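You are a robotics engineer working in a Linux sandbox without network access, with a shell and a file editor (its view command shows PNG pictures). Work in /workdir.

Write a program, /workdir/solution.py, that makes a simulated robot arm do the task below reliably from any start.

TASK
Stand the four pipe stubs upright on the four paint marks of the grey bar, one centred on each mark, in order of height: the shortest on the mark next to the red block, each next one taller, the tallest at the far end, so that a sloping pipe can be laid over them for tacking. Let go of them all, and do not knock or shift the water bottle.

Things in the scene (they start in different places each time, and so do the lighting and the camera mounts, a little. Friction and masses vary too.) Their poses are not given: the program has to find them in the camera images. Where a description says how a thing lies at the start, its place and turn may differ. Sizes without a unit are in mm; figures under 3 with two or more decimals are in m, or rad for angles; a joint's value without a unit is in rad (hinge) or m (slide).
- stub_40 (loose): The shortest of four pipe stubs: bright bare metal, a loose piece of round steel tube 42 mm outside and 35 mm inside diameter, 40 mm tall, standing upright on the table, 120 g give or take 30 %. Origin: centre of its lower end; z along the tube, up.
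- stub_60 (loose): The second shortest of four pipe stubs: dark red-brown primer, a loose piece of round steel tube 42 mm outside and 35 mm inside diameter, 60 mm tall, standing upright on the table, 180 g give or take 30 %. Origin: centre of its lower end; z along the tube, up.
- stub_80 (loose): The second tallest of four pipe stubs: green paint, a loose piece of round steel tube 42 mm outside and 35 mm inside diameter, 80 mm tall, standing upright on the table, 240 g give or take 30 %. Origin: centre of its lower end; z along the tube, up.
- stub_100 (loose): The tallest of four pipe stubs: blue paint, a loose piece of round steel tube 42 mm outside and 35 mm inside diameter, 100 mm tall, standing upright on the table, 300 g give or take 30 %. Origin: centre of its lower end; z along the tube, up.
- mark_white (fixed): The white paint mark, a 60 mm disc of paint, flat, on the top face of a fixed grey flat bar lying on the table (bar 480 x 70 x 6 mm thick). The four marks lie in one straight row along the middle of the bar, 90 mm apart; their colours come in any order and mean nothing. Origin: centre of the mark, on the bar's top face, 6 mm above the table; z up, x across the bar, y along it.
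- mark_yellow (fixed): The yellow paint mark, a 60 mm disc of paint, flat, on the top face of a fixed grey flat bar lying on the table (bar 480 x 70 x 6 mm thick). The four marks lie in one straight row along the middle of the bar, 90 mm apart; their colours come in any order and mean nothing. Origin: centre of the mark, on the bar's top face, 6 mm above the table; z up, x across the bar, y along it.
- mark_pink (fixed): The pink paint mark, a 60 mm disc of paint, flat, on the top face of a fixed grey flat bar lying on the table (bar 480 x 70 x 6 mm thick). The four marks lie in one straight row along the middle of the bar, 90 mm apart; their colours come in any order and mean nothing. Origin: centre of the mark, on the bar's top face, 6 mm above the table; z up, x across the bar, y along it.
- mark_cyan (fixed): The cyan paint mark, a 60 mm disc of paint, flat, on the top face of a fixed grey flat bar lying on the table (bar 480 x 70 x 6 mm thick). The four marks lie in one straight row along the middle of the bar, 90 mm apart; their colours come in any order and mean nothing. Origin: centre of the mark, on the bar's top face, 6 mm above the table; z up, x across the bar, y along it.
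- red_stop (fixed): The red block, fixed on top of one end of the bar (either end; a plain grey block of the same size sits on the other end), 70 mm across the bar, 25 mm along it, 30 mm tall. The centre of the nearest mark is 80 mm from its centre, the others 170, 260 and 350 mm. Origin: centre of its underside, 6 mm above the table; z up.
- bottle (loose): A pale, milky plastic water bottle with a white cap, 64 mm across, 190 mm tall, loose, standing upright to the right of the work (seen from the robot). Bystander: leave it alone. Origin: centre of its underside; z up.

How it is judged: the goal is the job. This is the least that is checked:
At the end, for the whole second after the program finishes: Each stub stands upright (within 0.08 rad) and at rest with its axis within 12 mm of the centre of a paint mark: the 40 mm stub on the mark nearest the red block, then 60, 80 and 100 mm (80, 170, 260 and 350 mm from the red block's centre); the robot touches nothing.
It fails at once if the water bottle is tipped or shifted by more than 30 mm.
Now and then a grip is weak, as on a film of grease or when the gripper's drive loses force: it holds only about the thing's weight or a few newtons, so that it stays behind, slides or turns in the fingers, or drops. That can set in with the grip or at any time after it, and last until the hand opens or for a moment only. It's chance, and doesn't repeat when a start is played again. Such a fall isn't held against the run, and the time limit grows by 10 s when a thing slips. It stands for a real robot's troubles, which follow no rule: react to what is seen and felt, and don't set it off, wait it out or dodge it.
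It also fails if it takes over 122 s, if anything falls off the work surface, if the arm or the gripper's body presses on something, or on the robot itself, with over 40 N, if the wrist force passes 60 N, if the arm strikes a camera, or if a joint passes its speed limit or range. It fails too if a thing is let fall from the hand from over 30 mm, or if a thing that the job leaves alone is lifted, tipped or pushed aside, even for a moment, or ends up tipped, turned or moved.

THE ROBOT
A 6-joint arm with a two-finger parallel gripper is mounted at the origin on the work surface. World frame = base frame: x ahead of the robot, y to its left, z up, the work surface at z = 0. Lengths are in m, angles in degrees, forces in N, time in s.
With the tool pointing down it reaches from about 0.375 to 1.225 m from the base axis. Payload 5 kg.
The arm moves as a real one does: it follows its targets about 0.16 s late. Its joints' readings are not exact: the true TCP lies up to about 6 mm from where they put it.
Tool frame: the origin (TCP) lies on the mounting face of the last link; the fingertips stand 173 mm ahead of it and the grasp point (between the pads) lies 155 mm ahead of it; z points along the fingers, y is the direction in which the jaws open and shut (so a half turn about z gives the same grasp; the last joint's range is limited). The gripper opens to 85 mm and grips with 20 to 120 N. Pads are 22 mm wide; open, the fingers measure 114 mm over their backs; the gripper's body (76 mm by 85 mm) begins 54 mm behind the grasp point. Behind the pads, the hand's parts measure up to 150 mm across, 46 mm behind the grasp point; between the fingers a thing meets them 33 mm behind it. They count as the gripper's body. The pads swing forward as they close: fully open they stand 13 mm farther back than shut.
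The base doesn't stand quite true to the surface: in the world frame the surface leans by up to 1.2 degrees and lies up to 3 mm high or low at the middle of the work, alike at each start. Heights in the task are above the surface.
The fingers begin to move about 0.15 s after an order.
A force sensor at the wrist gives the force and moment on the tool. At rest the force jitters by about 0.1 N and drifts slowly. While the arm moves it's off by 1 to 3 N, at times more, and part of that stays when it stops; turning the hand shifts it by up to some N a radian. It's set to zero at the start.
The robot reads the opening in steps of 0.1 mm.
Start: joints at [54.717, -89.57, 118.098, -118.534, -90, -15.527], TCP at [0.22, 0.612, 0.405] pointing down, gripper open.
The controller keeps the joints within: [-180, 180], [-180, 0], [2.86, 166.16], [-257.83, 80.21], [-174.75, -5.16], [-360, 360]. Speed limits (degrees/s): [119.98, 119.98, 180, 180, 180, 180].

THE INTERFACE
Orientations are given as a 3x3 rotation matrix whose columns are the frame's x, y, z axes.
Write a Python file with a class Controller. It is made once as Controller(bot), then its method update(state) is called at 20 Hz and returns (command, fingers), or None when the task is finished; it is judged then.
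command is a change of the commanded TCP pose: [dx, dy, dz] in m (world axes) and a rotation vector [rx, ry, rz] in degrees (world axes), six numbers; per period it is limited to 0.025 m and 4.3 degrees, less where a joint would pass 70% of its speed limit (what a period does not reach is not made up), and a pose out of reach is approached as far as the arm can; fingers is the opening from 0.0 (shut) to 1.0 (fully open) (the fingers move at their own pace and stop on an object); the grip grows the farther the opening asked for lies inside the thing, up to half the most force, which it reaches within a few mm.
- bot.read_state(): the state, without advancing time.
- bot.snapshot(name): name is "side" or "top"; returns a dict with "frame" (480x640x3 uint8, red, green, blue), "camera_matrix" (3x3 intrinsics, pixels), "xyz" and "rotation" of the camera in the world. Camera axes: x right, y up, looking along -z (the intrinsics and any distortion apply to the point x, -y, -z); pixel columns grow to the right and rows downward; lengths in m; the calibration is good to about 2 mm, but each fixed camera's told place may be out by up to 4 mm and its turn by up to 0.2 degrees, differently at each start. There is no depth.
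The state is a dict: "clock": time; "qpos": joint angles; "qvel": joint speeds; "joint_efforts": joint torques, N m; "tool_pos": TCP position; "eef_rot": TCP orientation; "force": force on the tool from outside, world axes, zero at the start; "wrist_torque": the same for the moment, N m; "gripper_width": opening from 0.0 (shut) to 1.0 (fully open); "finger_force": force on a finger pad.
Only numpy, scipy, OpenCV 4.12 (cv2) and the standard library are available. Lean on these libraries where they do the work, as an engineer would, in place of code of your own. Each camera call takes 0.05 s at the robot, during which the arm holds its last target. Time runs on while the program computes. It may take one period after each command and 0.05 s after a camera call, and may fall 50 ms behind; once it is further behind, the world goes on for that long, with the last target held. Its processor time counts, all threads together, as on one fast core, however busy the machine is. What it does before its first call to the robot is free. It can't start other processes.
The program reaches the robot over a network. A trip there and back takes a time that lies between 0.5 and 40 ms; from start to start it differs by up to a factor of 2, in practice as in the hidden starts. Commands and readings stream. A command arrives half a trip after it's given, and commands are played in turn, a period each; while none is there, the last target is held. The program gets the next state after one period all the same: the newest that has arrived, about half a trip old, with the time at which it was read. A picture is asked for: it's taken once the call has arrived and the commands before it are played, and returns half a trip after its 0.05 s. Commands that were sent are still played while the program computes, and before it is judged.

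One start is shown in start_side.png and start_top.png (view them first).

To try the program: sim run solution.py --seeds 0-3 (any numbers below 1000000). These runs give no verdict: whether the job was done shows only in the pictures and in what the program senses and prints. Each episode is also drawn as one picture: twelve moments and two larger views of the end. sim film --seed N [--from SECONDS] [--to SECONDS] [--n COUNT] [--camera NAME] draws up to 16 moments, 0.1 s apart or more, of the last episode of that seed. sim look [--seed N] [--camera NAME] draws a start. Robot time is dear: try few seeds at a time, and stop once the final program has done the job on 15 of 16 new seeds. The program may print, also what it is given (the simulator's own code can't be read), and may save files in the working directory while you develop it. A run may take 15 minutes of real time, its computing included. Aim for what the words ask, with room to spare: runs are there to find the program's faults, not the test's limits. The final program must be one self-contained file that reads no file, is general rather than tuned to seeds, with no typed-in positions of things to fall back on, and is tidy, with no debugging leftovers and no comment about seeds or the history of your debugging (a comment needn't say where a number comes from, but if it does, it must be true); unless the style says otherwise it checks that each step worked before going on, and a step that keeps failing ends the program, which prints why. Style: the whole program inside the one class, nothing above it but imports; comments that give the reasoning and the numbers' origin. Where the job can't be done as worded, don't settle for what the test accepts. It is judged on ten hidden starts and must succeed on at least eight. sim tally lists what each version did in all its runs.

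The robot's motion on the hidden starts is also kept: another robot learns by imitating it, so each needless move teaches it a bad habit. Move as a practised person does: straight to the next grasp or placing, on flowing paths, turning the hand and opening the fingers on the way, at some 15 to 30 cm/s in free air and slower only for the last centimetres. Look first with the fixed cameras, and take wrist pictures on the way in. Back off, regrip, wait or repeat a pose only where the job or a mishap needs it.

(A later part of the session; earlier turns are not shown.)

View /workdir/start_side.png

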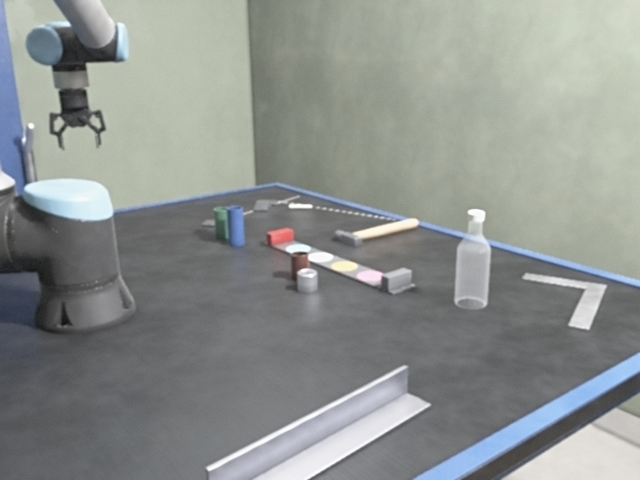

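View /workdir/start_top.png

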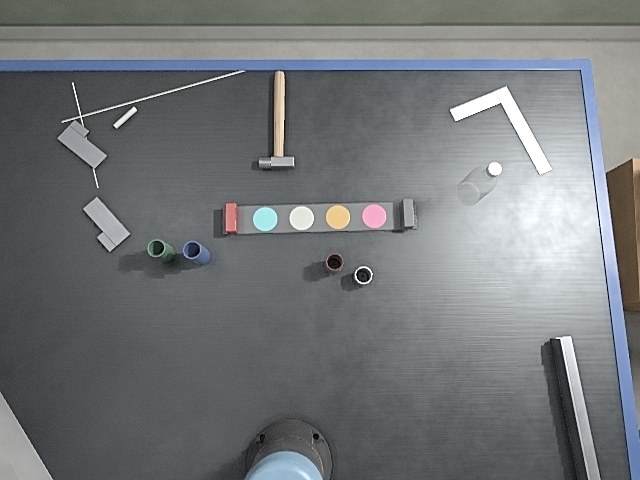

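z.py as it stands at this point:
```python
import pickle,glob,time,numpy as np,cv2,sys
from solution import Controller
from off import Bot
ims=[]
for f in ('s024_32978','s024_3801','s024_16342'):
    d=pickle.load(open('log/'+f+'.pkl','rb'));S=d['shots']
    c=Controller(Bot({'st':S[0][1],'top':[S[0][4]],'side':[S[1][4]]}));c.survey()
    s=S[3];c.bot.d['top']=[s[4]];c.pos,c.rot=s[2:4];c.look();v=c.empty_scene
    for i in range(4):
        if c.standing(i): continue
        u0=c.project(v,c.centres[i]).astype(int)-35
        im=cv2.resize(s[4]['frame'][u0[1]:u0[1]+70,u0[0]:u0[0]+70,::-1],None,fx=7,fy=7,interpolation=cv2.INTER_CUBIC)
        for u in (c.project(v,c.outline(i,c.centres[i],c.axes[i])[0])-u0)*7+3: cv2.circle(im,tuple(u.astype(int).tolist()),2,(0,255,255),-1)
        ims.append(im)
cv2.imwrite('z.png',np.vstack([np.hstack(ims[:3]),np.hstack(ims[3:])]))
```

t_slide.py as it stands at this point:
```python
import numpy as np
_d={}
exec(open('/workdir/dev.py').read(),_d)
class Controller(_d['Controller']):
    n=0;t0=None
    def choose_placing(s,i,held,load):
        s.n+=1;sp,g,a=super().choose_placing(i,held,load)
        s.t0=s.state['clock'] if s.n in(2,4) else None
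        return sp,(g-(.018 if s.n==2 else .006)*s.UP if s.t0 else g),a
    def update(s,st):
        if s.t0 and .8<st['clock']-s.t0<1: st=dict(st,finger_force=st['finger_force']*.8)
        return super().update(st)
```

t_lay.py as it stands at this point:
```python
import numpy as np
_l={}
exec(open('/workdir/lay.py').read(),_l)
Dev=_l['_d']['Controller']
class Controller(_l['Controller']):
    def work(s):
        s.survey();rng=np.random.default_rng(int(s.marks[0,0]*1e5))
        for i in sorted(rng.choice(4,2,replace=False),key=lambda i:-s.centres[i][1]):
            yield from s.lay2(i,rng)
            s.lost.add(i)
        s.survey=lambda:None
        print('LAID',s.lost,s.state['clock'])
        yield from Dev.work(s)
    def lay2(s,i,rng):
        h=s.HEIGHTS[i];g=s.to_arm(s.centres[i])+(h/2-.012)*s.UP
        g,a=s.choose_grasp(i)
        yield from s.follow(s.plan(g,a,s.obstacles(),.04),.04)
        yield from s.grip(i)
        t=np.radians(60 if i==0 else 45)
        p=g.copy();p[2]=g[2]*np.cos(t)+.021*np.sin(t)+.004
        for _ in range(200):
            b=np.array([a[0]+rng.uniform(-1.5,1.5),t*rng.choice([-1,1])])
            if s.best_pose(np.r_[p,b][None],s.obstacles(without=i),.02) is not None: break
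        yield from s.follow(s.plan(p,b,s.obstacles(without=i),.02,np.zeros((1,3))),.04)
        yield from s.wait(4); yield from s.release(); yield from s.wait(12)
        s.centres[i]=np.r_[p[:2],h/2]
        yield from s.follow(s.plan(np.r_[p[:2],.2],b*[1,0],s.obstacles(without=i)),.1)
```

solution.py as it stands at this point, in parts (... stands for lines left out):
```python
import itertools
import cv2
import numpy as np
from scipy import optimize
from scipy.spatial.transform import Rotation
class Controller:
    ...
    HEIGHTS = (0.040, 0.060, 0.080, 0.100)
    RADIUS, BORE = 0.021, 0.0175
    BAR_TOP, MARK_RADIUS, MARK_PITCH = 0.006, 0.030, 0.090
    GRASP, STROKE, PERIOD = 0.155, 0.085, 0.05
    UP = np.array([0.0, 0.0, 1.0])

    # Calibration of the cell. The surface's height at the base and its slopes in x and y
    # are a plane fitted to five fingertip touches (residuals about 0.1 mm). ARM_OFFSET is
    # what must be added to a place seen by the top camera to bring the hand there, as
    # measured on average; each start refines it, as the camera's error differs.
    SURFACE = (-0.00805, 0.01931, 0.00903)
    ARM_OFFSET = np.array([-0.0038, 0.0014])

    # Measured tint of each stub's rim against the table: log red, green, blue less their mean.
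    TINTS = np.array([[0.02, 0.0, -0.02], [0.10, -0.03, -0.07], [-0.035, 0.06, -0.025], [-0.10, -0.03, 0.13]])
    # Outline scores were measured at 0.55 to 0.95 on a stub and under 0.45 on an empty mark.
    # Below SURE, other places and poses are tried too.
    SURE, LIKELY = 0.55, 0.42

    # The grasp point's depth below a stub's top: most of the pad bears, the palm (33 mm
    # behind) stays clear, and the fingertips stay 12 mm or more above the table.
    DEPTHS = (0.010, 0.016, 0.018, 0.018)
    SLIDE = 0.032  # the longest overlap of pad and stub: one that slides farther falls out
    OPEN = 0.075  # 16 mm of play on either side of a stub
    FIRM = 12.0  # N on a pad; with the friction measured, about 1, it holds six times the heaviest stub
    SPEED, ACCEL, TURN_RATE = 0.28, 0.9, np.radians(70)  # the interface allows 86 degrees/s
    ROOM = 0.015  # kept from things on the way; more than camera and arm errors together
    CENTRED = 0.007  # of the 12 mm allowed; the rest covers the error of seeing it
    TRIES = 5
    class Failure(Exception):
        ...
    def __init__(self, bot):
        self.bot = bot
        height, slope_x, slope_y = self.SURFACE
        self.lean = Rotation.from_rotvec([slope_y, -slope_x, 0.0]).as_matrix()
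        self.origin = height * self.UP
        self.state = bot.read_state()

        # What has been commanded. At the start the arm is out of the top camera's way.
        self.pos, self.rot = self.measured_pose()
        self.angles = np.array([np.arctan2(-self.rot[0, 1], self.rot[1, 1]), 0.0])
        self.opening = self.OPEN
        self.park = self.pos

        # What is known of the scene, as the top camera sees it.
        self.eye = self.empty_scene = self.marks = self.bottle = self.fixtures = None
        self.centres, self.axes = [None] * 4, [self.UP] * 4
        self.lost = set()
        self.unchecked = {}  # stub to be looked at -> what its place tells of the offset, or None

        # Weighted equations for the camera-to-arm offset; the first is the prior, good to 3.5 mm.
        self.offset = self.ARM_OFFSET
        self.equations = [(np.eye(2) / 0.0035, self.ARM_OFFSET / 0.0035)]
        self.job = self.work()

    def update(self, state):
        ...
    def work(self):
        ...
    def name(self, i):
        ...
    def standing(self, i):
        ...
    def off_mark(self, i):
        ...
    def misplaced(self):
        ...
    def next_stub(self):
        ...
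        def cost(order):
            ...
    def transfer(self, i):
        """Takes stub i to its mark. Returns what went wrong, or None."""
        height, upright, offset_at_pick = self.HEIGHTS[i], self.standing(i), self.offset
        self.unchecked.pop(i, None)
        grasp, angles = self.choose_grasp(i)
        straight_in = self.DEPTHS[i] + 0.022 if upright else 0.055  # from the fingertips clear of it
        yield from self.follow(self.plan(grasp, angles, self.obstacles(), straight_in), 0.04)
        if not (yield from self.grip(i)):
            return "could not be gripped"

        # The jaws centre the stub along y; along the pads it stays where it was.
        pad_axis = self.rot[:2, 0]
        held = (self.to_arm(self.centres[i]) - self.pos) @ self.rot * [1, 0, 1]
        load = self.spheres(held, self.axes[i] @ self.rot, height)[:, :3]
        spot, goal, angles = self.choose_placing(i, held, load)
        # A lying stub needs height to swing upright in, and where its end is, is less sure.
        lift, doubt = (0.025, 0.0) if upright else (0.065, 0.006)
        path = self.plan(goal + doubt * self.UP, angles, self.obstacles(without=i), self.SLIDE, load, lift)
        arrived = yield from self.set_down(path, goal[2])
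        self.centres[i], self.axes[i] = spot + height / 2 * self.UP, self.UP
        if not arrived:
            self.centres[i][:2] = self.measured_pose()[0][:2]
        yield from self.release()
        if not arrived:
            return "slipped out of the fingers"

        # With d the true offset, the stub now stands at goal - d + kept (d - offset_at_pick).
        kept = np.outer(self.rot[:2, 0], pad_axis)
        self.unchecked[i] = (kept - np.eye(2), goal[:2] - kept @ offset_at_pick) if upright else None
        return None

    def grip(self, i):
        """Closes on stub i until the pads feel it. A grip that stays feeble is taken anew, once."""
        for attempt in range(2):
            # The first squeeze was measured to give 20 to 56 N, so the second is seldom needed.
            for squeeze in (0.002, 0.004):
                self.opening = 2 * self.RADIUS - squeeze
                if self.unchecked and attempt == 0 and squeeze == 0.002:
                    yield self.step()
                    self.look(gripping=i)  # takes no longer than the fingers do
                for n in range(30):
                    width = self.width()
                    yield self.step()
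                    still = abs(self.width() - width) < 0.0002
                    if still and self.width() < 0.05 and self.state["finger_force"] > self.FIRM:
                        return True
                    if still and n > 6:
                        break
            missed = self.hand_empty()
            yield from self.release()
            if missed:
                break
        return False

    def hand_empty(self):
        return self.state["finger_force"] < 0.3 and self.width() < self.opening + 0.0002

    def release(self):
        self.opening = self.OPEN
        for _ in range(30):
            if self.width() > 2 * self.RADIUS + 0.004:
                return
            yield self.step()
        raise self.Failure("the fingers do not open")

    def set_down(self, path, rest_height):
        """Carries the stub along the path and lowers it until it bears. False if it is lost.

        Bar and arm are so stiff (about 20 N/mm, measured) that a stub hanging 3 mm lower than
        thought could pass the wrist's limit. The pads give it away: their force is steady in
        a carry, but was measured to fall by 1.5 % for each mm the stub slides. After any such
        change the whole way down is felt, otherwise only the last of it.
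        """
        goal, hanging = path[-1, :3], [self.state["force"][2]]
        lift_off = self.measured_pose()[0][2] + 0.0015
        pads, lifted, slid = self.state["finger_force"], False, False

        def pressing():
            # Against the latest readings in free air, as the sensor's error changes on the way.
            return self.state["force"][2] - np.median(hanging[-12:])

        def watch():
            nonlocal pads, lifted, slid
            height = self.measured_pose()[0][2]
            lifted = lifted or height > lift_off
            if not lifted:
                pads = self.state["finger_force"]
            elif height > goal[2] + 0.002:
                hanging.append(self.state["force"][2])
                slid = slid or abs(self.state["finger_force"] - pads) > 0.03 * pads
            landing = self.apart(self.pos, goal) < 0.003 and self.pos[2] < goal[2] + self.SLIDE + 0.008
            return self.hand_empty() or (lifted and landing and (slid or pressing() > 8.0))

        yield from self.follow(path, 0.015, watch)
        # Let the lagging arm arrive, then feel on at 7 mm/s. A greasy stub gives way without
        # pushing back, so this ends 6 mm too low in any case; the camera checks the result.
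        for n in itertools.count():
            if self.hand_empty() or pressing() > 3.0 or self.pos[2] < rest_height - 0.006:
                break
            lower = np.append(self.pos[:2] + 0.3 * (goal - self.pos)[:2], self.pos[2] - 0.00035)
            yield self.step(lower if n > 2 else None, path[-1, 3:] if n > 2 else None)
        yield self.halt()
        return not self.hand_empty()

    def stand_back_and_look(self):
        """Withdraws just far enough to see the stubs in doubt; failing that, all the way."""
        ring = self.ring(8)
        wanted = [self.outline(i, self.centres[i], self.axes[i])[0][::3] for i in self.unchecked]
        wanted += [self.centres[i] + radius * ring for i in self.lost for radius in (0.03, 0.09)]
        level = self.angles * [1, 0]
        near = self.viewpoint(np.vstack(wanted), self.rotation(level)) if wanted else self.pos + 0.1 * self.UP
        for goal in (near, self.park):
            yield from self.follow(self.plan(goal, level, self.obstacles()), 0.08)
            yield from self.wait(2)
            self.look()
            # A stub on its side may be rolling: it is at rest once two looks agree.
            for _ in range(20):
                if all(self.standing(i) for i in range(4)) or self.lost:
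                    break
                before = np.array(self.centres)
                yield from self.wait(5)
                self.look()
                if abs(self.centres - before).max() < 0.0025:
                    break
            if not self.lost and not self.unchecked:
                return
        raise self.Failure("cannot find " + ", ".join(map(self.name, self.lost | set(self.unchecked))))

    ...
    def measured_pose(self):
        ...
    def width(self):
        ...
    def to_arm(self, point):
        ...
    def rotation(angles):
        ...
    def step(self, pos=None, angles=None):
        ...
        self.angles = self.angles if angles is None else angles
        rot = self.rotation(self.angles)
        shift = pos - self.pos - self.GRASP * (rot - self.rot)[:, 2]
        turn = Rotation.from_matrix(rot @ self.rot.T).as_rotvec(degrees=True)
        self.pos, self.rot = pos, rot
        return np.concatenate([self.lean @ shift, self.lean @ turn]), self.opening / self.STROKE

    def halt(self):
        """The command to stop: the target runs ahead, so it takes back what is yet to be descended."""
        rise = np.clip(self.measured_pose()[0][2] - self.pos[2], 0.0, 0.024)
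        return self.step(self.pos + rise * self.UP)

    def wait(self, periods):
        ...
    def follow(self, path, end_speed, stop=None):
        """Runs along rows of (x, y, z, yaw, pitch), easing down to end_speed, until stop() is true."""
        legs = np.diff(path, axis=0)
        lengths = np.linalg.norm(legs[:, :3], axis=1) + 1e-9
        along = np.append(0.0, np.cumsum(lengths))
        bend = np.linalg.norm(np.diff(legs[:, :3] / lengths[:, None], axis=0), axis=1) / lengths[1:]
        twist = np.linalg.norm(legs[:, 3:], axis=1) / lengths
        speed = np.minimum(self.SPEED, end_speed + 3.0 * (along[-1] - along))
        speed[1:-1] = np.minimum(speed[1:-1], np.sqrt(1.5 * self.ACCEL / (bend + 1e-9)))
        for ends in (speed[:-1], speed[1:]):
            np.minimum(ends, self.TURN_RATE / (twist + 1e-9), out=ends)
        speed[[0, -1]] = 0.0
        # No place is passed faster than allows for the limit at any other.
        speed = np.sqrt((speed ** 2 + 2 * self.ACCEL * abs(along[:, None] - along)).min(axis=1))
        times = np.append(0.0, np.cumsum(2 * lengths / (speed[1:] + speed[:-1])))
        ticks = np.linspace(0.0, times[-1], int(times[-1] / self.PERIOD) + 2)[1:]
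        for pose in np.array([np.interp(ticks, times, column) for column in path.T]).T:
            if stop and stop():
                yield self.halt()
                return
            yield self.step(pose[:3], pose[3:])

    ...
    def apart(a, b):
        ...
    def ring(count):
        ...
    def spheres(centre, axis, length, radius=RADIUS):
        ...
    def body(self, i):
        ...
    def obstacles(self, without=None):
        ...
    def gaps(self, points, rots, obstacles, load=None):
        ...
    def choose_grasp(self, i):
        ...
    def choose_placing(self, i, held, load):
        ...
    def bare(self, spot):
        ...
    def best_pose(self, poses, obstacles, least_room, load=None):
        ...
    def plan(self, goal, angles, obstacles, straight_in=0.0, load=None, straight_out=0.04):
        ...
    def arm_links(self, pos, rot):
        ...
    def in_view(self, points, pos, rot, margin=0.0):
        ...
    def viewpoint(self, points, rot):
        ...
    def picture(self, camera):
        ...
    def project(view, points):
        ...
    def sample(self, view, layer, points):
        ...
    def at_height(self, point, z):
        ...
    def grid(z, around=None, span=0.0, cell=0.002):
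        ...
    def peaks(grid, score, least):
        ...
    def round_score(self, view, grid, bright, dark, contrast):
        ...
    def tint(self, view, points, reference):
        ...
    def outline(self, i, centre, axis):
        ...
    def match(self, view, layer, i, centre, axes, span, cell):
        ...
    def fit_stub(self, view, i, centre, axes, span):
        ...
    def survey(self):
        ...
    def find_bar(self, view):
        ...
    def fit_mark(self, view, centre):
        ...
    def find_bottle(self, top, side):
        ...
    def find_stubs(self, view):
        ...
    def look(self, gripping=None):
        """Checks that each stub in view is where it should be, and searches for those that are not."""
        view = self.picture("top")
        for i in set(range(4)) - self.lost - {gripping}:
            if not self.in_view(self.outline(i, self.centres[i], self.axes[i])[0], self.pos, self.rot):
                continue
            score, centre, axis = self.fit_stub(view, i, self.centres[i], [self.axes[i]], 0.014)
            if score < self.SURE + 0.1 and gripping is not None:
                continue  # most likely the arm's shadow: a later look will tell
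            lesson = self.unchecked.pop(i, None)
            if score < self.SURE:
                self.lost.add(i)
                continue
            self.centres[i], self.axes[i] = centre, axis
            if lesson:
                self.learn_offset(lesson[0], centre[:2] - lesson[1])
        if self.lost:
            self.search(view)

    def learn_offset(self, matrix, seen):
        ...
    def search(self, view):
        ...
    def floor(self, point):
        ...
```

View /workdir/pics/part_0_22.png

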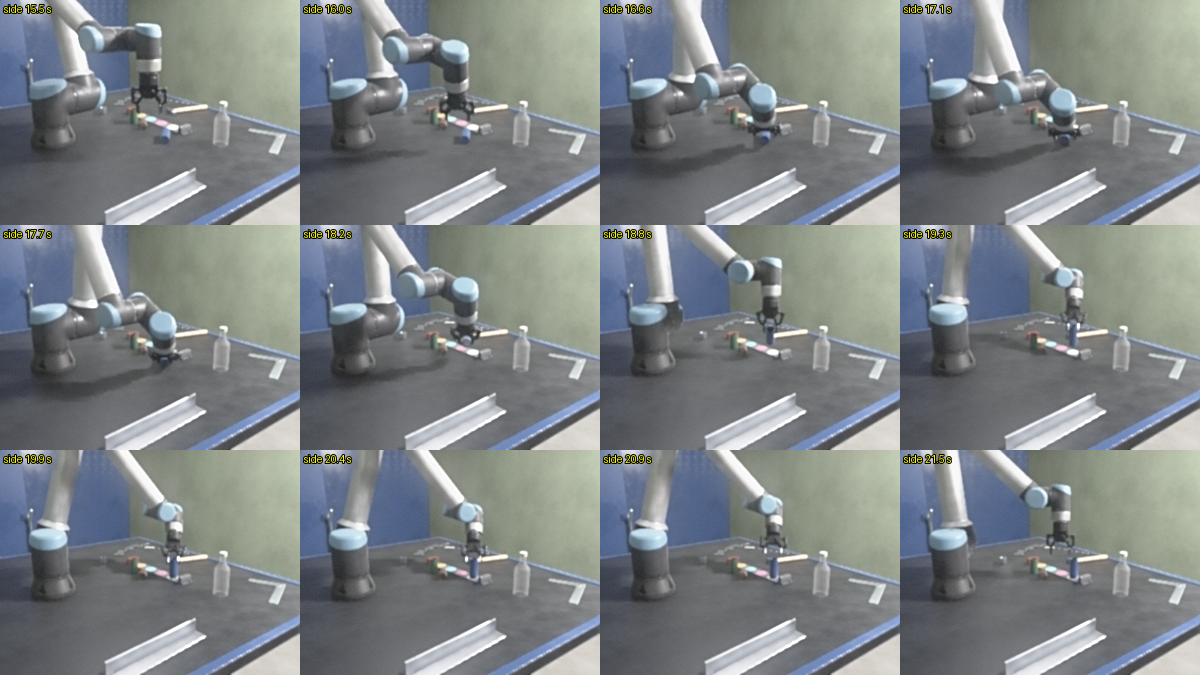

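```bash
cd /workdir; python3 - <<'E'
s=open('solution.py').read()
def rep(a,b,new):
    global s
    i=s.index(a);j=s.index(b,i);s=s[:i]+new+s[j:]
def sub(a,b):
    global s
    assert a in s,a
    s=s.replace(a,b)
sub("(0.065, 0.006)","(0.065, 0.012)")
rep("    # Outline scores were","\n    # The grasp point's depth",'''    # Outline scores were measured at 0.55 to 0.95 on nearly all standing stubs, 0.45 to 0.7 on
    # lying ones and under 0.45 on an empty mark. Below SURE, other places and poses are tried too.
    SURE, LIKELY = 0.55, 0.35
''')
rep("        # Let the lagging arm arrive","        yield self.halt()\n        return not",'''        if not self.hand_empty():
            yield from self.wait(3)  # the arm lags 0.16 s
        # Feel on at 7 mm/s. High up, contact must be beyond the sensor's 3 N of error, lest the
        # stub be let fall. A greasy stub gives way without pushing back, so this ends 6 mm too
        # low in any case; the camera checks the result.
        while not self.hand_empty() and self.pos[2] > rest_height - 0.006:
            if pressing() > (6.0 if self.pos[2] > rest_height + 0.008 else 3.0):
                break
            centred = self.pos[:2] + 0.3 * (goal - self.pos)[:2]
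            yield self.step(np.append(centred, self.pos[2] - 0.00035))
''')
sub("        twist = np.linalg.norm(legs[:, 3:], axis=1) / lengths\n","        # Pitching swings the whole wrist round the grasp point, so it is done more slowly.\n        twist = np.linalg.norm(legs[:, 3:] * [1.0, 1.4], axis=1) / lengths\n")
sub("        near = self.viewpoint(np.vstack(wanted), self.rotation(level)) if wanted else self.pos + 0.1 * self.UP\n        for goal in (near, self.park):","        for goal in (self.viewpoint(np.vstack(wanted), self.rotation(level)), self.park):")
rep("    def grip(self","    def hand_empty",'''    def grip(self, i):
        """Closes on stub i until the pads feel it. A grip that stays feeble is taken anew, once."""
        # The first squeeze was measured to give 20 to 56 N, so the second is seldom needed.
        openings = (2 * self.RADIUS - 0.002, 2 * self.RADIUS - 0.004)
        self.opening = openings[0]
        yield self.step()
        if self.unchecked:
            self.look(gripping=i)  # takes no longer than the fingers do
        for _ in range(2):
            for opening in openings:
                self.opening = opening
                for n in range(30):
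                    width = self.width()
                    yield self.step()
                    still = abs(self.width() - width) < 0.0002
                    if still and self.width() < 0.05 and self.state["finger_force"] > self.FIRM:
                        return True
                    if still and n > 6:
                        break
            missed = self.hand_empty()
            yield from self.release()
            if missed:
                break
        return False

''')
sub("TRIES = 5","TRIES = 6")
sub("self.unchecked = {}  # stub to be looked at -> what its place tells of the offset, or None","self.unchecked = {}  # stub to be looked at -> what its place will tell of the offset, or None")
sub('''        """Checks that each stub in view is where it should be, and searches for those that are not."""''','''        """Checks that each stub in view is where it should be, and searches for those that are not.

        While gripping a stub, only clear sightings of the others are taken.
        """''')
open('solution.py','w').write(s)
E
sim run dev.py --seeds 24-25 | cut -c1-200; cat > z.py <<'E'
import pickle,glob,os,numpy as np,cv2
f=sorted(glob.glob('log/s*'),key=os.path.getmtime)[-1];d=pickle.load(open(f,'rb'))
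t=np.array([l[0]['clock'] for l in d['log']]);p=np.array([l[0]['tool_pos'] for l in d['log']]);w=np.array([l[0]['gripper_width'] for l in d['log']])
v=np.r_[0,np.linalg.norm(np.diff(p,axis=0),axis=1)/np.diff(t)]
im=np.full((1000,1600,3),255,np.uint8);X=t/t[-1]*1600
pl=lambda x,y,c:cv2.polylines(im,[np.c_[x,y].astype(np.int32)],False,c,1,cv2.LINE_AA)
pl(X,400-v*1000,(0,0,255));pl(X,400-(p[:,2]-.155)*1000,(255,0,0));pl(X,400-w*100,(0,150,0))
for k in(100,200,300,400):pl([0,1600],[k,k],(200,200,200))
pl(1000-p[:,1]*1500,980-(p[:,2]-.155)*2000,(0,0,0))
cv2.imwrite('z.png',im)
E
python3 z.py
```

View /workdir/z.png

```text
seed 24: ran (24.29 s, 0.07 s of it while the program computed)
  peaks (forces smoothed over 0.04 s; joint_speed as a share of its limit): {'wrist_N': 8.74, 'joint_speed': 0.27}
  printed:
    transfer 3 0.0 [409. 278.  50.] [0. 0. 1.]
      grip 2.9 w 40.5 F 24 [-110.    0.] trk 0.3 | down 5.5 True [-0.   0.   0.2] Fz 2.4 F 25 [-110.    0.] pads [24.5, 24.5, 24.5, 24.5, 24.5, 24.5] [24.5 24.5] apex 169
    transfer 0 5.7 [543. 210.  20.] [0. 0. 1.]
      look [(2, 0.88, 'S'), (1, 0.82, 'S'), (3, 0.82, 'S')] [323.0, 327.5, 325.5, 5.0] [-0.2  0.1] 
      grip 7.8 w 40.8 F 41 [-110.    0.] trk 0.5 | down 10.5 True [ 0.1 -0.1  0.3] Fz 5.7 F 42 [-110.    0.] pads [41.2, 41.2, 41.2, 41.2, 41.2, 41.2] [41.2 41.2] apex 135
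    transfer 1 10.8 [ 535. -303.   30.] [0. 0. 1.]
      look [(2, 0.9, 'S'), (0, 0.88, 'S'), (3, 0.84, 'S')] [3.8, 327.5, 325.5, 5.0] [ 1.  -0.3] 
      grip 13.2 w 40.7 F 34 [-110.    0.] trk 0.4 | down 16.0 True [ 0.  -0.   0.2] Fz 2.9 F 35 [-110.    0.] pads [33.9, 33.9, 33.9, 33.9, 33.9, 33.9] [33.9 33.9] apex 131
    transfer 2 16.2 [ 427. -137.   40.] [0. 0. 1.]
      look [(0, 0.88, 'S'), (1, 0.86, 'S'), (3, 0.84, 'S')] [3.8, 1.8, 325.5, 5.0] [ 1.5 -0.5] 
      grip 18.8 w 40.7 F 34 [-110.    0.] trk 0.4 | down 21.5 True [0.  0.  0.2] Fz 3.0 F 35 [-110.    0.] pads [34.1, 34.1, 34.1, 34.1, 34.1, 34.1] [34.1 34.1] apex 132
      look [(3, 0.84, 'S'), (2, 0.8, 'S')] [3.8, 1.8, 0.7, 4.5] [ 1.5 -0.5] 
    Done; mm off the marks: [3.8, 1.8, 0.7, 4.5]
    /workdir/log/s027_7362.pkl offset [ 1.5 -0.5] slow [(0.0, 0.68)]
seed 25: ran (32.18 s)
  peaks (forces smoothed over 0.04 s; joint_speed as a share of its limit): {'wrist_N': 12.52, 'joint_speed': 0.26}
  printed:
    transfer 2 0.0 [418. 298.  40.] [0. 0. 1.]
      grip 2.9 w 41.0 F 47 [-110.    0.] trk 0.5 | down 6.0 True [ 0.  -0.   0.4] Fz 2.9 F 47 [-110.    0.] pads [46.7, 46.7, 46.7, 46.7, 46.7, 46.7] [46.7 46.7] apex 132
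    transfer 1 6.2 [448. -70.  30.] [0. 0. 1.]
      look [(0, 0.93, 'S'), (3, 0.84, 'S'), (2, 0.82, 'S')] [462.9, 215.9, 4.5, 320.3] [-0.4  0.2] 
      grip 8.4 w 41.0 F 44 [-110.    0.] trk 0.5 | down 10.7 True [ 0.1 -0.   0.4] Fz 5.8 F 44 [-110.    0.] pads [43.5, 43.6, 43.6, 43.6, 43.6, 43.6] [43.6 43.6] apex 114
    transfer 3 10.9 [ 483. -319.   50.] [0. 0. 1.]
      look [(0, 0.95, 'S'), (2, 0.72, 'S'), (1, 0.68, 'S')] [462.7, 2.5, 5.7, 320.3] [ 0.5 -0.1] 
      grip 13.1 w 41.1 F 56 [-110.    0.] trk 0.5 | down 23.5 True [-0.  -0.   3.1] Fz 2.6 F 55 [-110.    0.] pads [56.3, 56.3, 56.3, 56.3, 56.3, 55.9] [50.6 56.3] apex 202
    transfer 0 23.7 [408. 118.  20.] [0. 0. 1.]
      look [(2, 0.84, 'S'), (3, 0.81, 'S'), (1, 0.79, 'S')] [462.7, 1.5, 4.5, 1.5] [ 0.4 -0.1] 
      grip 26.2 w 41.0 F 47 [-110.    0.] trk 0.5 | down 29.4 True [ 0.1 -0.1  0.4] Fz 3.5 F 47 [-110.    0.] pads [46.7, 46.7, 46.7, 46.7, 46.7, 46.7] [46.7 46.7] apex 129
      look [(0, 0.88, 'S'), (2, 0.84, 'S'), (3, 0.83, 'S'), (1, 0.76, 'S')] [2.5, 1.1, 5.6, 1.5] [ 0.7 -0.2] 
    Done; mm off the marks: [2.5, 1.1, 5.6, 1.5]
    /workdir/log/s027_53548.pkl offset [ 0.7 -0.2] slow [(0.0, 0.6)]
seed 24 drawn, picture: /workdir/pics/film_46_24.png
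seed 25 drawn, picture: /workdir/pics/film_46_25.png
2 run
```

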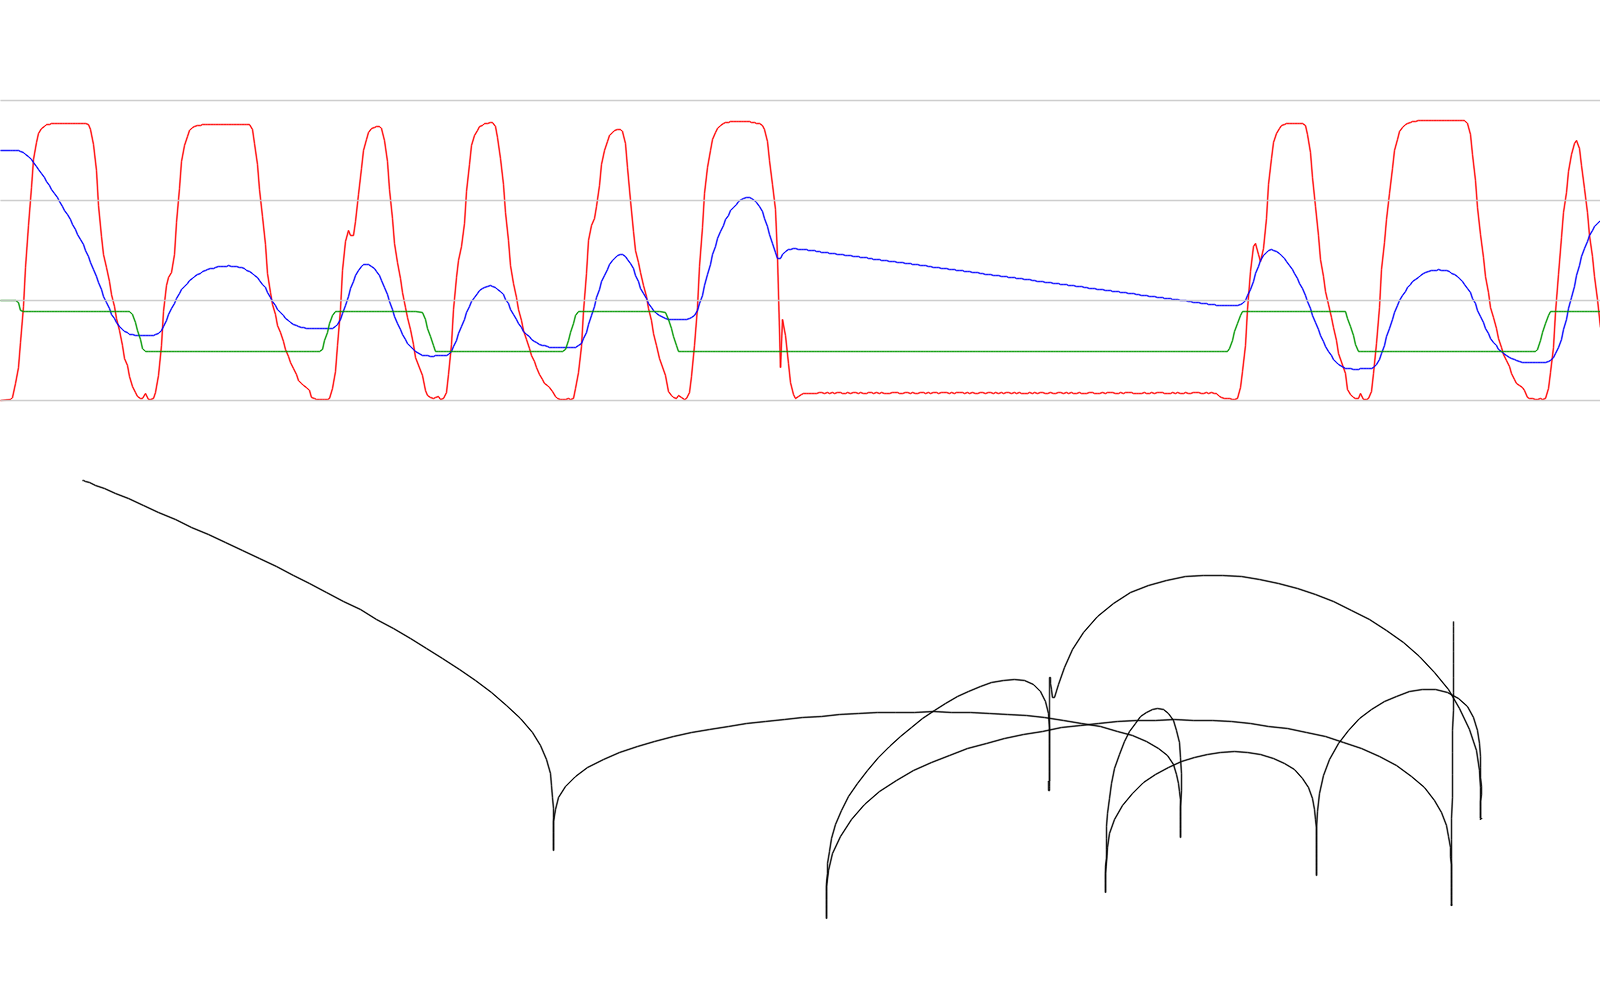

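```bash
cd /workdir; cat > z.py <<'E'
import pickle,glob,os,numpy as np
d=pickle.load(open('log/s027_53548.pkl','rb'))
print([(round(l[0]['clock'],2),round(l[0]['finger_force'],1)) for l in d['log'] if 13<l[0]['clock']<15.2])
for f in sorted(glob.glob('log/s02[2-9]*')):
    L=pickle.load(open(f,'rb'))['log'];F=np.array([l[0]['finger_force'] for l in L]);z=np.array([l[0]['tool_pos'][2] for l in L]);o=[]
    on=np.flatnonzero(np.diff((F>12).astype(int)))
    for a,b in zip(on[::2],on[1::2]):
        a+=2;k=a+np.argmax(z[a:b]>z[a]+.0015) if b>a+20 else 0
        if k and k<b-16: o.append(round(float(abs(F[k:b-14]-F[k-1]).max()),2))
    print(f,o)
E
python3 z.py
```

```text
[(13.02, 1.9), (13.07, 53.2), (13.12, 56.2), (13.17, 56.2), (13.22, 56.1), (13.27, 56.3), (13.32, 56.3), (13.37, 56.3), (13.42, 56.3), (13.47, 56.3), (13.52, 55.9), (13.57, 55.1), (13.62, 50.6), (13.67, 53.6), (13.72, 53.6), (13.77, 53.6), (13.82, 53.6), (13.87, 53.6), (13.92, 53.6), (13.97, 53.6), (14.02, 53.6), (14.07, 53.6), (14.12, 53.6), (14.17, 53.6), (14.22, 53.6), (14.27, 53.6), (14.32, 53.6), (14.37, 53.6), (14.42, 53.6), (14.47, 53.6), (14.52, 53.6), (14.57, 53.6), (14.62, 53.6), (14.67, 53.6), (14.72, 53.6), (14.77, 53.6), (14.82, 53.6), (14.87, 53.6), (14.92, 53.6), (14.97, 53.7), (15.02, 53.7), (15.07, 53.7), (15.12, 53.7), (15.17, 53.7)]
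log/s022_51540.pkl [4.92, 0.02, 22.83, 0.03]
log/s022_52520.pkl [0.01, 4.94, 0.02, 0.02]
log/s024_16342.pkl [0.04, 0.09, 0.07, 0.06, 0.02, 0.03, 0.01]
log/s024_32978.pkl [0.01, 0.04, 3.21, 0.05, 0.02, 0.01, 0.02]
log/s024_3801.pkl [19.11, 0.03, 0.05, 0.03, 24.12, 0.06]
log/s027_53548.pkl [0.03, 0.05, 5.67, 0.01]
log/s027_7362.pkl [0.03, 0.03, 0.03, 0.04]
```

```bash
cd /workdir; python3 - <<'E'
s=open('solution.py').read()
def rep(a,b,new):
    global s
    i=s.index(a);j=s.index(b,i);s=s[:i]+new+s[j:]
def sub(a,b):
    global s
    assert a in s,a
    s=s.replace(a,b)
rep("    def set_down","        # Feel on at 7 mm/s",'''    def set_down(self, path, rest_height):
        """Carries the stub along the path and lowers it until it bears. False if it is lost.

        Bar and arm are so stiff (about 20 N/mm, measured) that a stub hanging 3 mm lower than
        thought could pass the wrist's limit. The pads give it away: their force was measured
        to be steady to 0.1 N in a carry, and to fall by over 1 % for each mm the stub slides.
        The path is left as far above its end as the stub may have slid; the rest is felt.
        """
        goal, hanging = path[-1, :3], [self.state["force"][2]]
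        lift_off = self.measured_pose()[0][2] + 0.0015
        pads, lifted, slid = self.state["finger_force"], False, 0.0

        def pressing():
            # Against the latest readings in free air, as the sensor's error changes on the way.
            return self.state["force"][2] - np.median(hanging[-12:])

        def watch():
            nonlocal pads, lifted, slid
            height = self.measured_pose()[0][2]
            lifted = lifted or height > lift_off
            if not lifted:
                pads = max(self.state["finger_force"], 1.0)
            elif height > goal[2] + 0.002:
                hanging.append(self.state["force"][2])
                change = abs(self.state["finger_force"] - pads)
                if change > 0.25:
                    slid = min(self.SLIDE, max(slid, 0.003 + 0.1 * change / pads))
            # A period's travel is up to a fifth of the height that is left.
            low = self.pos[2] < goal[2] + 1.2 * slid
            landing = lifted and self.apart(self.pos, goal) < 0.003
            return self.hand_empty() or (landing and (low or pressing() > 8.0))

        yield from self.follow(path, 0.015, watch)
        yield self.halt(np.inf if self.hand_empty() or pressing() > 8.0 else goal[2] + slid)
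        if not self.hand_empty():
            yield from self.wait(2)  # the arm lags 0.16 s
''')
rep("    def halt(self","    def wait(",'''    def halt(self, ceiling=np.inf):
        """The target runs ahead of the arm: this takes back the descent still to come below the ceiling."""
        rise = min(self.measured_pose()[0][2], ceiling) - self.pos[2]
        return self.step(self.pos + np.clip(rise, 0.0, 0.024) * self.UP)

''')
sub('''                yield self.halt()
                return
''','''                return
''')
open('solution.py','w').write(s)
E
sed -i 's/\*.8)/*(.8 if s.n==2 else .93))/' t_slide.py
sed -i 's/rng.choice(4,2,replace=False)/[0,3]/; s/(60 if i==0/(56 if i==0/; s/+.021\*np.sin(t)+.004/+.021*np.sin(t)+.009/' t_lay.py
sim run t_slide.py --seeds 26-26 | cut -c1-200;  sim run t_lay.py --seeds 27-28 | sed 's/np.int64//g' | cut -c1-200
```

```text
seed 26: ran (29.72 s, 0.06 s of it while the program computed)
  peaks (forces smoothed over 0.04 s; joint_speed as a share of its limit): {'wrist_N': 17.09, 'joint_speed': 0.51}
  printed:
    transfer 1 0.0 [419. 388.  30.] [0. 0. 1.]
      grip 2.7 w 41.1 F 53 [-110.    0.] trk 0.5 | down 5.5 True [ 0.1 -0.   0.3] Fz 4.8 F 54 [-110.    0.] pads [52.9, 52.9, 52.9, 52.9, 52.9, 52.9] [52.9 52.9] apex 114
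    transfer 3 5.8 [455.  41.  50.] [0. 0. 1.]
      look [(2, 0.86, 'S')] [163.0, 0.0, 290.3, 231.4] [-3.8  1.4] 
      grip 8.0 w 41.0 F 50 [-110.    0.] trk 0.6 | down 10.8 True [ 0.2 -0.1 18.4] Fz 8.7 F 52 [-110.    0.] pads [49.6, 49.8, 49.8, 49.8, 49.8, 49.8] [39.9 49.9] apex 158
    transfer 2 11.1 [ 551. -305.   40.] [0. 0. 1.]
      look [(0, 0.92, 'S'), (1, 0.61, 'S'), (3, 0.43, 'S')] [161.9, 0.0, 290.3, 0.0] [-3.8  1.4] 
      grip 13.4 w 41.1 F 54 [-70.   0.] trk 0.6 | down 16.3 True [ 0.1 -0.   0.3] Fz 5.4 F 54 [-70.   0.] pads [53.4, 53.5, 53.5, 53.5, 53.5, 53.5] [53.5 53.5] apex 201
    transfer 0 16.5 [534.  11.  20.] [0. 0. 1.]
      look [(3, 0.74, 'S')] [161.9, 0.0, 0.0, 5.6] [0. 0.] 
      grip 18.8 w 41.0 F 48 [-10.   0.] trk 0.6 | down 21.4 True [ 0.3 -0.   6.4] Fz 8.2 F 50 [-60.   0.] pads [48.2, 48.2, 48.2, 48.2, 48.2, 48.2] [44.8 48.2] apex 112
      look [(0, 0.89, 'S'), (2, 0.83, 'S'), (3, 0.72, 'S'), (1, 0.67, 'S')] [4.0, 5.7, 8.2, 6.5] [1.9 3.2] 
    transfer 2 22.9 [614. -28.  46.] [0. 0. 1.]
      grip 25.4 w 41.1 F 53 [-60.   0.] trk 0.6 | down 26.9 True [ 0.2 -0.1  0.4] Fz 6.9 F 54 [-60.   0.] pads [53.2, 53.3, 53.3, 53.3, 53.3, 53.3] [53.3 53.3] apex 101
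      look [(2, 0.85, 'S'), (3, 0.73, 'S')] [4.0, 5.7, 1.5, 3.6] [2.1 3.5] 
    Done; mm off the marks: [4.0, 5.7, 1.5, 3.6]
    /workdir/log/s029_28089.pkl offset [2.1 3.5] slow [(0.0, 0.62)]
seed 26 drawn, picture: /workdir/pics/film_47_26.png
1 run
seed 27: ran (51.76 s, 0.23 s of it while the program computed)
  peaks (forces smoothed over 0.04 s; joint_speed as a share of its limit): {'wrist_N': 17.58, 'joint_speed': 0.53}
  printed:
    LAID {0, 3} 15.1417
      look [(2, 0.9, 'S'), (1, 0.84, 'S'), (0, 0.61, 'L'), (0, 0.6, 'L'), (3, 0.59, 'L'), (3, 0.59, 'L'), (0, 0.46, 'S'), (3, 0.46, 'S')] [inf, 301.8, 225.9, inf] [-3.8  1.4] 
      look [(2, 0.9, 'S'), (1, 0.84, 'S'), (3, 0.64, 'L'), (0, 0.6, 'L')] [inf, 301.4, 225.9, inf] [-3.8  1.4] 
      look [(2, 0.89, 'S'), (1, 0.85, 'S'), (3, 0.63, 'L'), (0, 0.6, 'L')] [inf, 301.4, 225.9, inf] [-3.8  1.4] 
    transfer 0 17.1 [ 451. -261.   21.] [0.28 0.96 0.  ]
      grip 19.4 w 41.0 F 49 [-106.   45.] trk 0.4 | down 24.8 True [ 0.1 -0.  -6.8] Fz 8.0 F 49 [-246.  -45.] pads [49.1, 49.1, 49.1, 49.1, 49.1, 49.1] [49.1 49.1] apex 122
    transfer 1 25.1 [464. 255.  30.] [0. 0. 1.]
      look [(0, 0.92, 'S'), (2, 0.88, 'S'), (3, 0.64, 'L')] [6.7, 301.4, 225.9, inf] [-3.8  1.4] 
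      grip 27.7 w 41.0 F 48 [-246.    0.] trk 0.5 | down 30.3 True [ 0.1 -0.   0.3] Fz 3.8 F 49 [-246.    0.] pads [48.0, 48.1, 48.1, 48.1, 48.1, 48.1] [48.1 48.1] apex 114
    transfer 2 30.5 [460.  58.  40.] [0. 0. 1.]
      look [(0, 0.92, 'S'), (1, 0.85, 'S'), (3, 0.64, 'L')] [6.7, 0.7, 225.9, inf] [-4.   1.3] 
      grip 32.8 w 41.1 F 54 [-246.    0.] trk 0.5 | down 35.1 True [ 0.1 -0.1  0.4] Fz 5.0 F 55 [-246.    0.] pads [53.8, 53.9, 53.9, 53.9, 53.9, 53.9] [53.9 53.9] apex 132
    transfer 3 35.4 [ 449. -115.   21.] [0.24 0.97 0.  ]
      look [(0, 0.91, 'S'), (2, 0.87, 'S'), (1, 0.83, 'S')] [6.7, 1.8, 2.1, inf] [-3.8  1.4] 
      grip 38.1 w 41.0 F 50 [-284.   45.] trk 0.4 | down 43.8 True [  0.   -0.  -15.7] Fz 1.9 F 50 [-284.  -45.] pads [49.5, 49.5, 49.6, 49.6, 49.6, 49.5] [49.5 49.6] apex 152
      look [(0, 0.92, 'S'), (2, 0.85, 'S'), (1, 0.83, 'S'), (3, 0.79, 'S')] [6.7, 0.7, 2.1, 8.5] [-3.8  1.4] 
    transfer 3 45.6 [ 640. -169.   56.] [0. 0. 1.]
      grip 47.5 w 41.1 F 56 [-284.    0.] trk 0.5 | down 48.9 True [-0.   0.   0.4] Fz 3.2 F 57 [-284.    0.] pads [56.1, 56.2, 56.2, 56.2, 56.2, 56.2] [56.2 56.2] apex 121
      look [(0, 0.92, 'S'), (1, 0.85, 'S'), (2, 0.8, 'S'), (3, 0.56, 'S')] [6.7, 1.1, 2.0, 3.2] [-5.4  4.1] 
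    Done; mm off the marks: [6.7, 1.1, 2.0, 3.2]
    /workdir/log/s030_26394.pkl offset [-5.4  4.1] slow [(0.0, 0.67), (16.2, 0.92), (16.7, 0.1), (17.1, 0.11), (45.6, 0.1)]
seed 28: ran (46.79 s, 0.2 s of it while the program computed)
  peaks (forces smoothed over 0.04 s; joint_speed as a share of its limit): {'wrist_N': 18.94, 'joint_speed': 0.63}
  printed:
    LAID {0, 3} 15.6667
      look [(1, 0.92, 'S'), (2, 0.9, 'S'), (3, 0.68, 'L'), (0, 0.67, 'L'), (0, 0.67, 'L'), (3, 0.67, 'L'), (0, 0.53, 'S'), (0, 0.52, 'S')] [inf, 339.8, 238.2, inf] [-3.8  1.4] 
      look [(1, 0.92, 'S'), (2, 0.9, 'S'), (0, 0.67, 'L'), (3, 0.67, 'L')] [inf, 339.1, 238.2, inf] [-3.8  1.4] 
    transfer 3 17.4 [ 525. -226.   21.] [-0.81  0.59  0.  ]
      grip 19.8 w 41.1 F 53 [-36.  45.] trk 2.5 | down 25.5 True [ -0.1   0.1 -16.6] Fz 2.6 F 53 [-36. -45.] pads [53.0, 53.0, 53.0, 53.0, 53.0, 53.0] [53. 53.] apex 152
    transfer 2 25.7 [ 445. -146.   40.] [0. 0. 1.]
      look [(1, 0.92, 'S'), (3, 0.83, 'S'), (0, 0.67, 'L')] [inf, 339.1, 238.2, 6.8] [-3.8  1.4] 
      grip 28.2 w 40.5 F 25 [-36.   0.] trk 1.8 | down 30.6 True [-0.4 -0.5 -1.7] Fz 5.0 F 26 [-76.   0.] pads [25.4, 25.4, 25.4, 25.4, 25.4, 25.4] [25.4 25.5] apex 132
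    transfer 0 30.8 [496.  65.  21.] [0.53 0.85 0.  ]
      look [(3, 0.83, 'S'), (2, 0.72, 'S')] [inf, 339.1, 3.2, 6.8] [-1.4  1.8] 
      grip 33.6 w 41.0 F 50 [-122.  -45.] trk 1.3 | down 38.1 True [-0.8 -0.2 -9.7] Fz 5.2 F 50 [-102.   45.] pads [49.5, 49.5, 49.5, 49.5, 49.5, 49.5] [49.5 49.5] apex 122
    transfer 1 38.4 [367. 246.  30.] [0. 0. 1.]
      look [(0, 0.89, 'S'), (3, 0.83, 'S'), (2, 0.8, 'S')] [1.1, 339.1, 3.2, 6.8] [-1.4  1.8] 
      grip 41.1 w 40.5 F 29 [-102.    0.] trk 1.9 | down 43.9 True [-1.  -0.5 -1.8] Fz 3.6 F 30 [-102.    0.] pads [29.5, 29.5, 29.5, 29.5, 29.5, 29.5] [29.5 29.5] apex 114
      look [(0, 0.85, 'S'), (1, 0.79, 'S')] [1.1, 1.8, 3.2, 6.8] [-0.8  0.8] 
    Done; mm off the marks: [1.1, 1.8, 3.2, 6.8]
    /workdir/log/s030_3750.pkl offset [-0.8  0.8] slow [(0.0, 0.65), (16.9, 0.91), (17.4, 0.13)]
seed 27 drawn, picture: /workdir/pics/film_49_27.png
seed 28 drawn, picture: /workdir/pics/film_49_28.png
2 run
```

```bash
cd /workdir; python3 - <<'E'
s=open('solution.py').read()
def sub(a,b):
    global s
    assert a in s,a
    s=s.replace(a,b)
sub("[-0.0038, 0.0014]","[-0.0032, 0.0016]")
sub('''            return "could not be gripped"

''','''            return "could not be gripped"
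        # What the joints' speed limit cuts from a command is not made up: at rest, that shows.
        if np.linalg.norm(self.measured_pose()[0] - self.pos) > 0.0012:
            self.pos, self.rot = self.measured_pose()

''')
sub('''        # Pitching swings the whole wrist round the grasp point, so it is done more slowly.
        twist = np.linalg.norm(legs[:, 3:] * [1.0, 1.4], axis=1) / lengths
        speed = np.minimum(self.SPEED, end_speed''','''        twist = np.linalg.norm(legs[:, 3:], axis=1) / lengths
        # A leaning hand swings the whole wrist about, which asks more of the joints.
        pace = 0.7 if path[:, 4].any() else 1.0
        speed = np.minimum(pace * self.SPEED, end_speed''')
sub("np.minimum(ends, self.TURN_RATE /","np.minimum(ends, pace * self.TURN_RATE /")
open('solution.py','w').write(s)
E
awk 'length>120' solution.py; python3 -m pyflakes solution.py 2>/dev/null; sim run solution.py --seeds 100-107
```

```text
seed 100: ran (22.57 s, 0.07 s of it while the program computed)
  peaks (forces smoothed over 0.04 s; joint_speed as a share of its limit): {'wrist_N': 12.1, 'joint_speed': 0.33}
  printed:
    Done; mm off the marks: [1.6, 2.0, 2.2, 3.2]
seed 101: ran (22.67 s, 0.06 s of it while the program computed)
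  peaks (forces smoothed over 0.04 s; joint_speed as a share of its limit): {'wrist_N': 9.29, 'joint_speed': 0.26}
  printed:
    Done; mm off the marks: [3.5, 1.5, 3.8, 1.1]
seed 102: ran (22.55 s, 0.07 s of it while the program computed)
  peaks (forces smoothed over 0.04 s; joint_speed as a share of its limit): {'wrist_N': 10.15, 'joint_speed': 0.24}
  printed:
    Done; mm off the marks: [0.7, 2.9, 1.1, 3.9]
seed 103: ran (28.44 s, 0.07 s of it while the program computed)
  peaks (forces smoothed over 0.04 s; joint_speed as a share of its limit): {'wrist_N': 9.87, 'joint_speed': 0.5}
  printed:
    Done; mm off the marks: [3.0, 5.7, 2.0, 1.0]
seed 104: ran (23.3 s, 0.09 s of it while the program computed)
  peaks (forces smoothed over 0.04 s; joint_speed as a share of its limit): {'wrist_N': 14.3, 'joint_speed': 0.26}
  printed:
    Done; mm off the marks: [2.5, 1.4, 4.5, 1.8]
seed 105: ran (25.19 s, 0.08 s of it while the program computed)
  peaks (forces smoothed over 0.04 s; joint_speed as a share of its limit): {'wrist_N': 10.78, 'joint_speed': 0.3}
  printed:
    Done; mm off the marks: [2.8, 2.2, 3.4, 3.2]
seed 106: ran (24.16 s, 0.05 s of it while the program computed)
  peaks (forces smoothed over 0.04 s; joint_speed as a share of its limit): {'wrist_N': 11.3, 'joint_speed': 0.26}
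  printed:
    Done; mm off the marks: [4.6, 0.5, 2.1, 2.7]
seed 107: ran (22.06 s, 0.05 s of it while the program computed)
  peaks (forces smoothed over 0.04 s; joint_speed as a share of its limit): {'wrist_N': 10.67, 'joint_speed': 0.28}
  printed:
    Done; mm off the marks: [6.0, 5.4, 3.2, 4.6]
seed 100 drawn, picture: /workdir/pics/film_57_100.png
seed 101 drawn, picture: /workdir/pics/film_57_101.png
seed 102 drawn, picture: /workdir/pics/film_57_102.png
seed 103 drawn, picture: /workdir/pics/film_57_103.png
seed 104 drawn, picture: /workdir/pics/film_57_104.png
seed 105 drawn, picture: /workdir/pics/film_57_105.png
seed 106 drawn, picture: /workdir/pics/film_57_106.png
seed 107 drawn, picture: /workdir/pics/film_57_107.png
8 run
```

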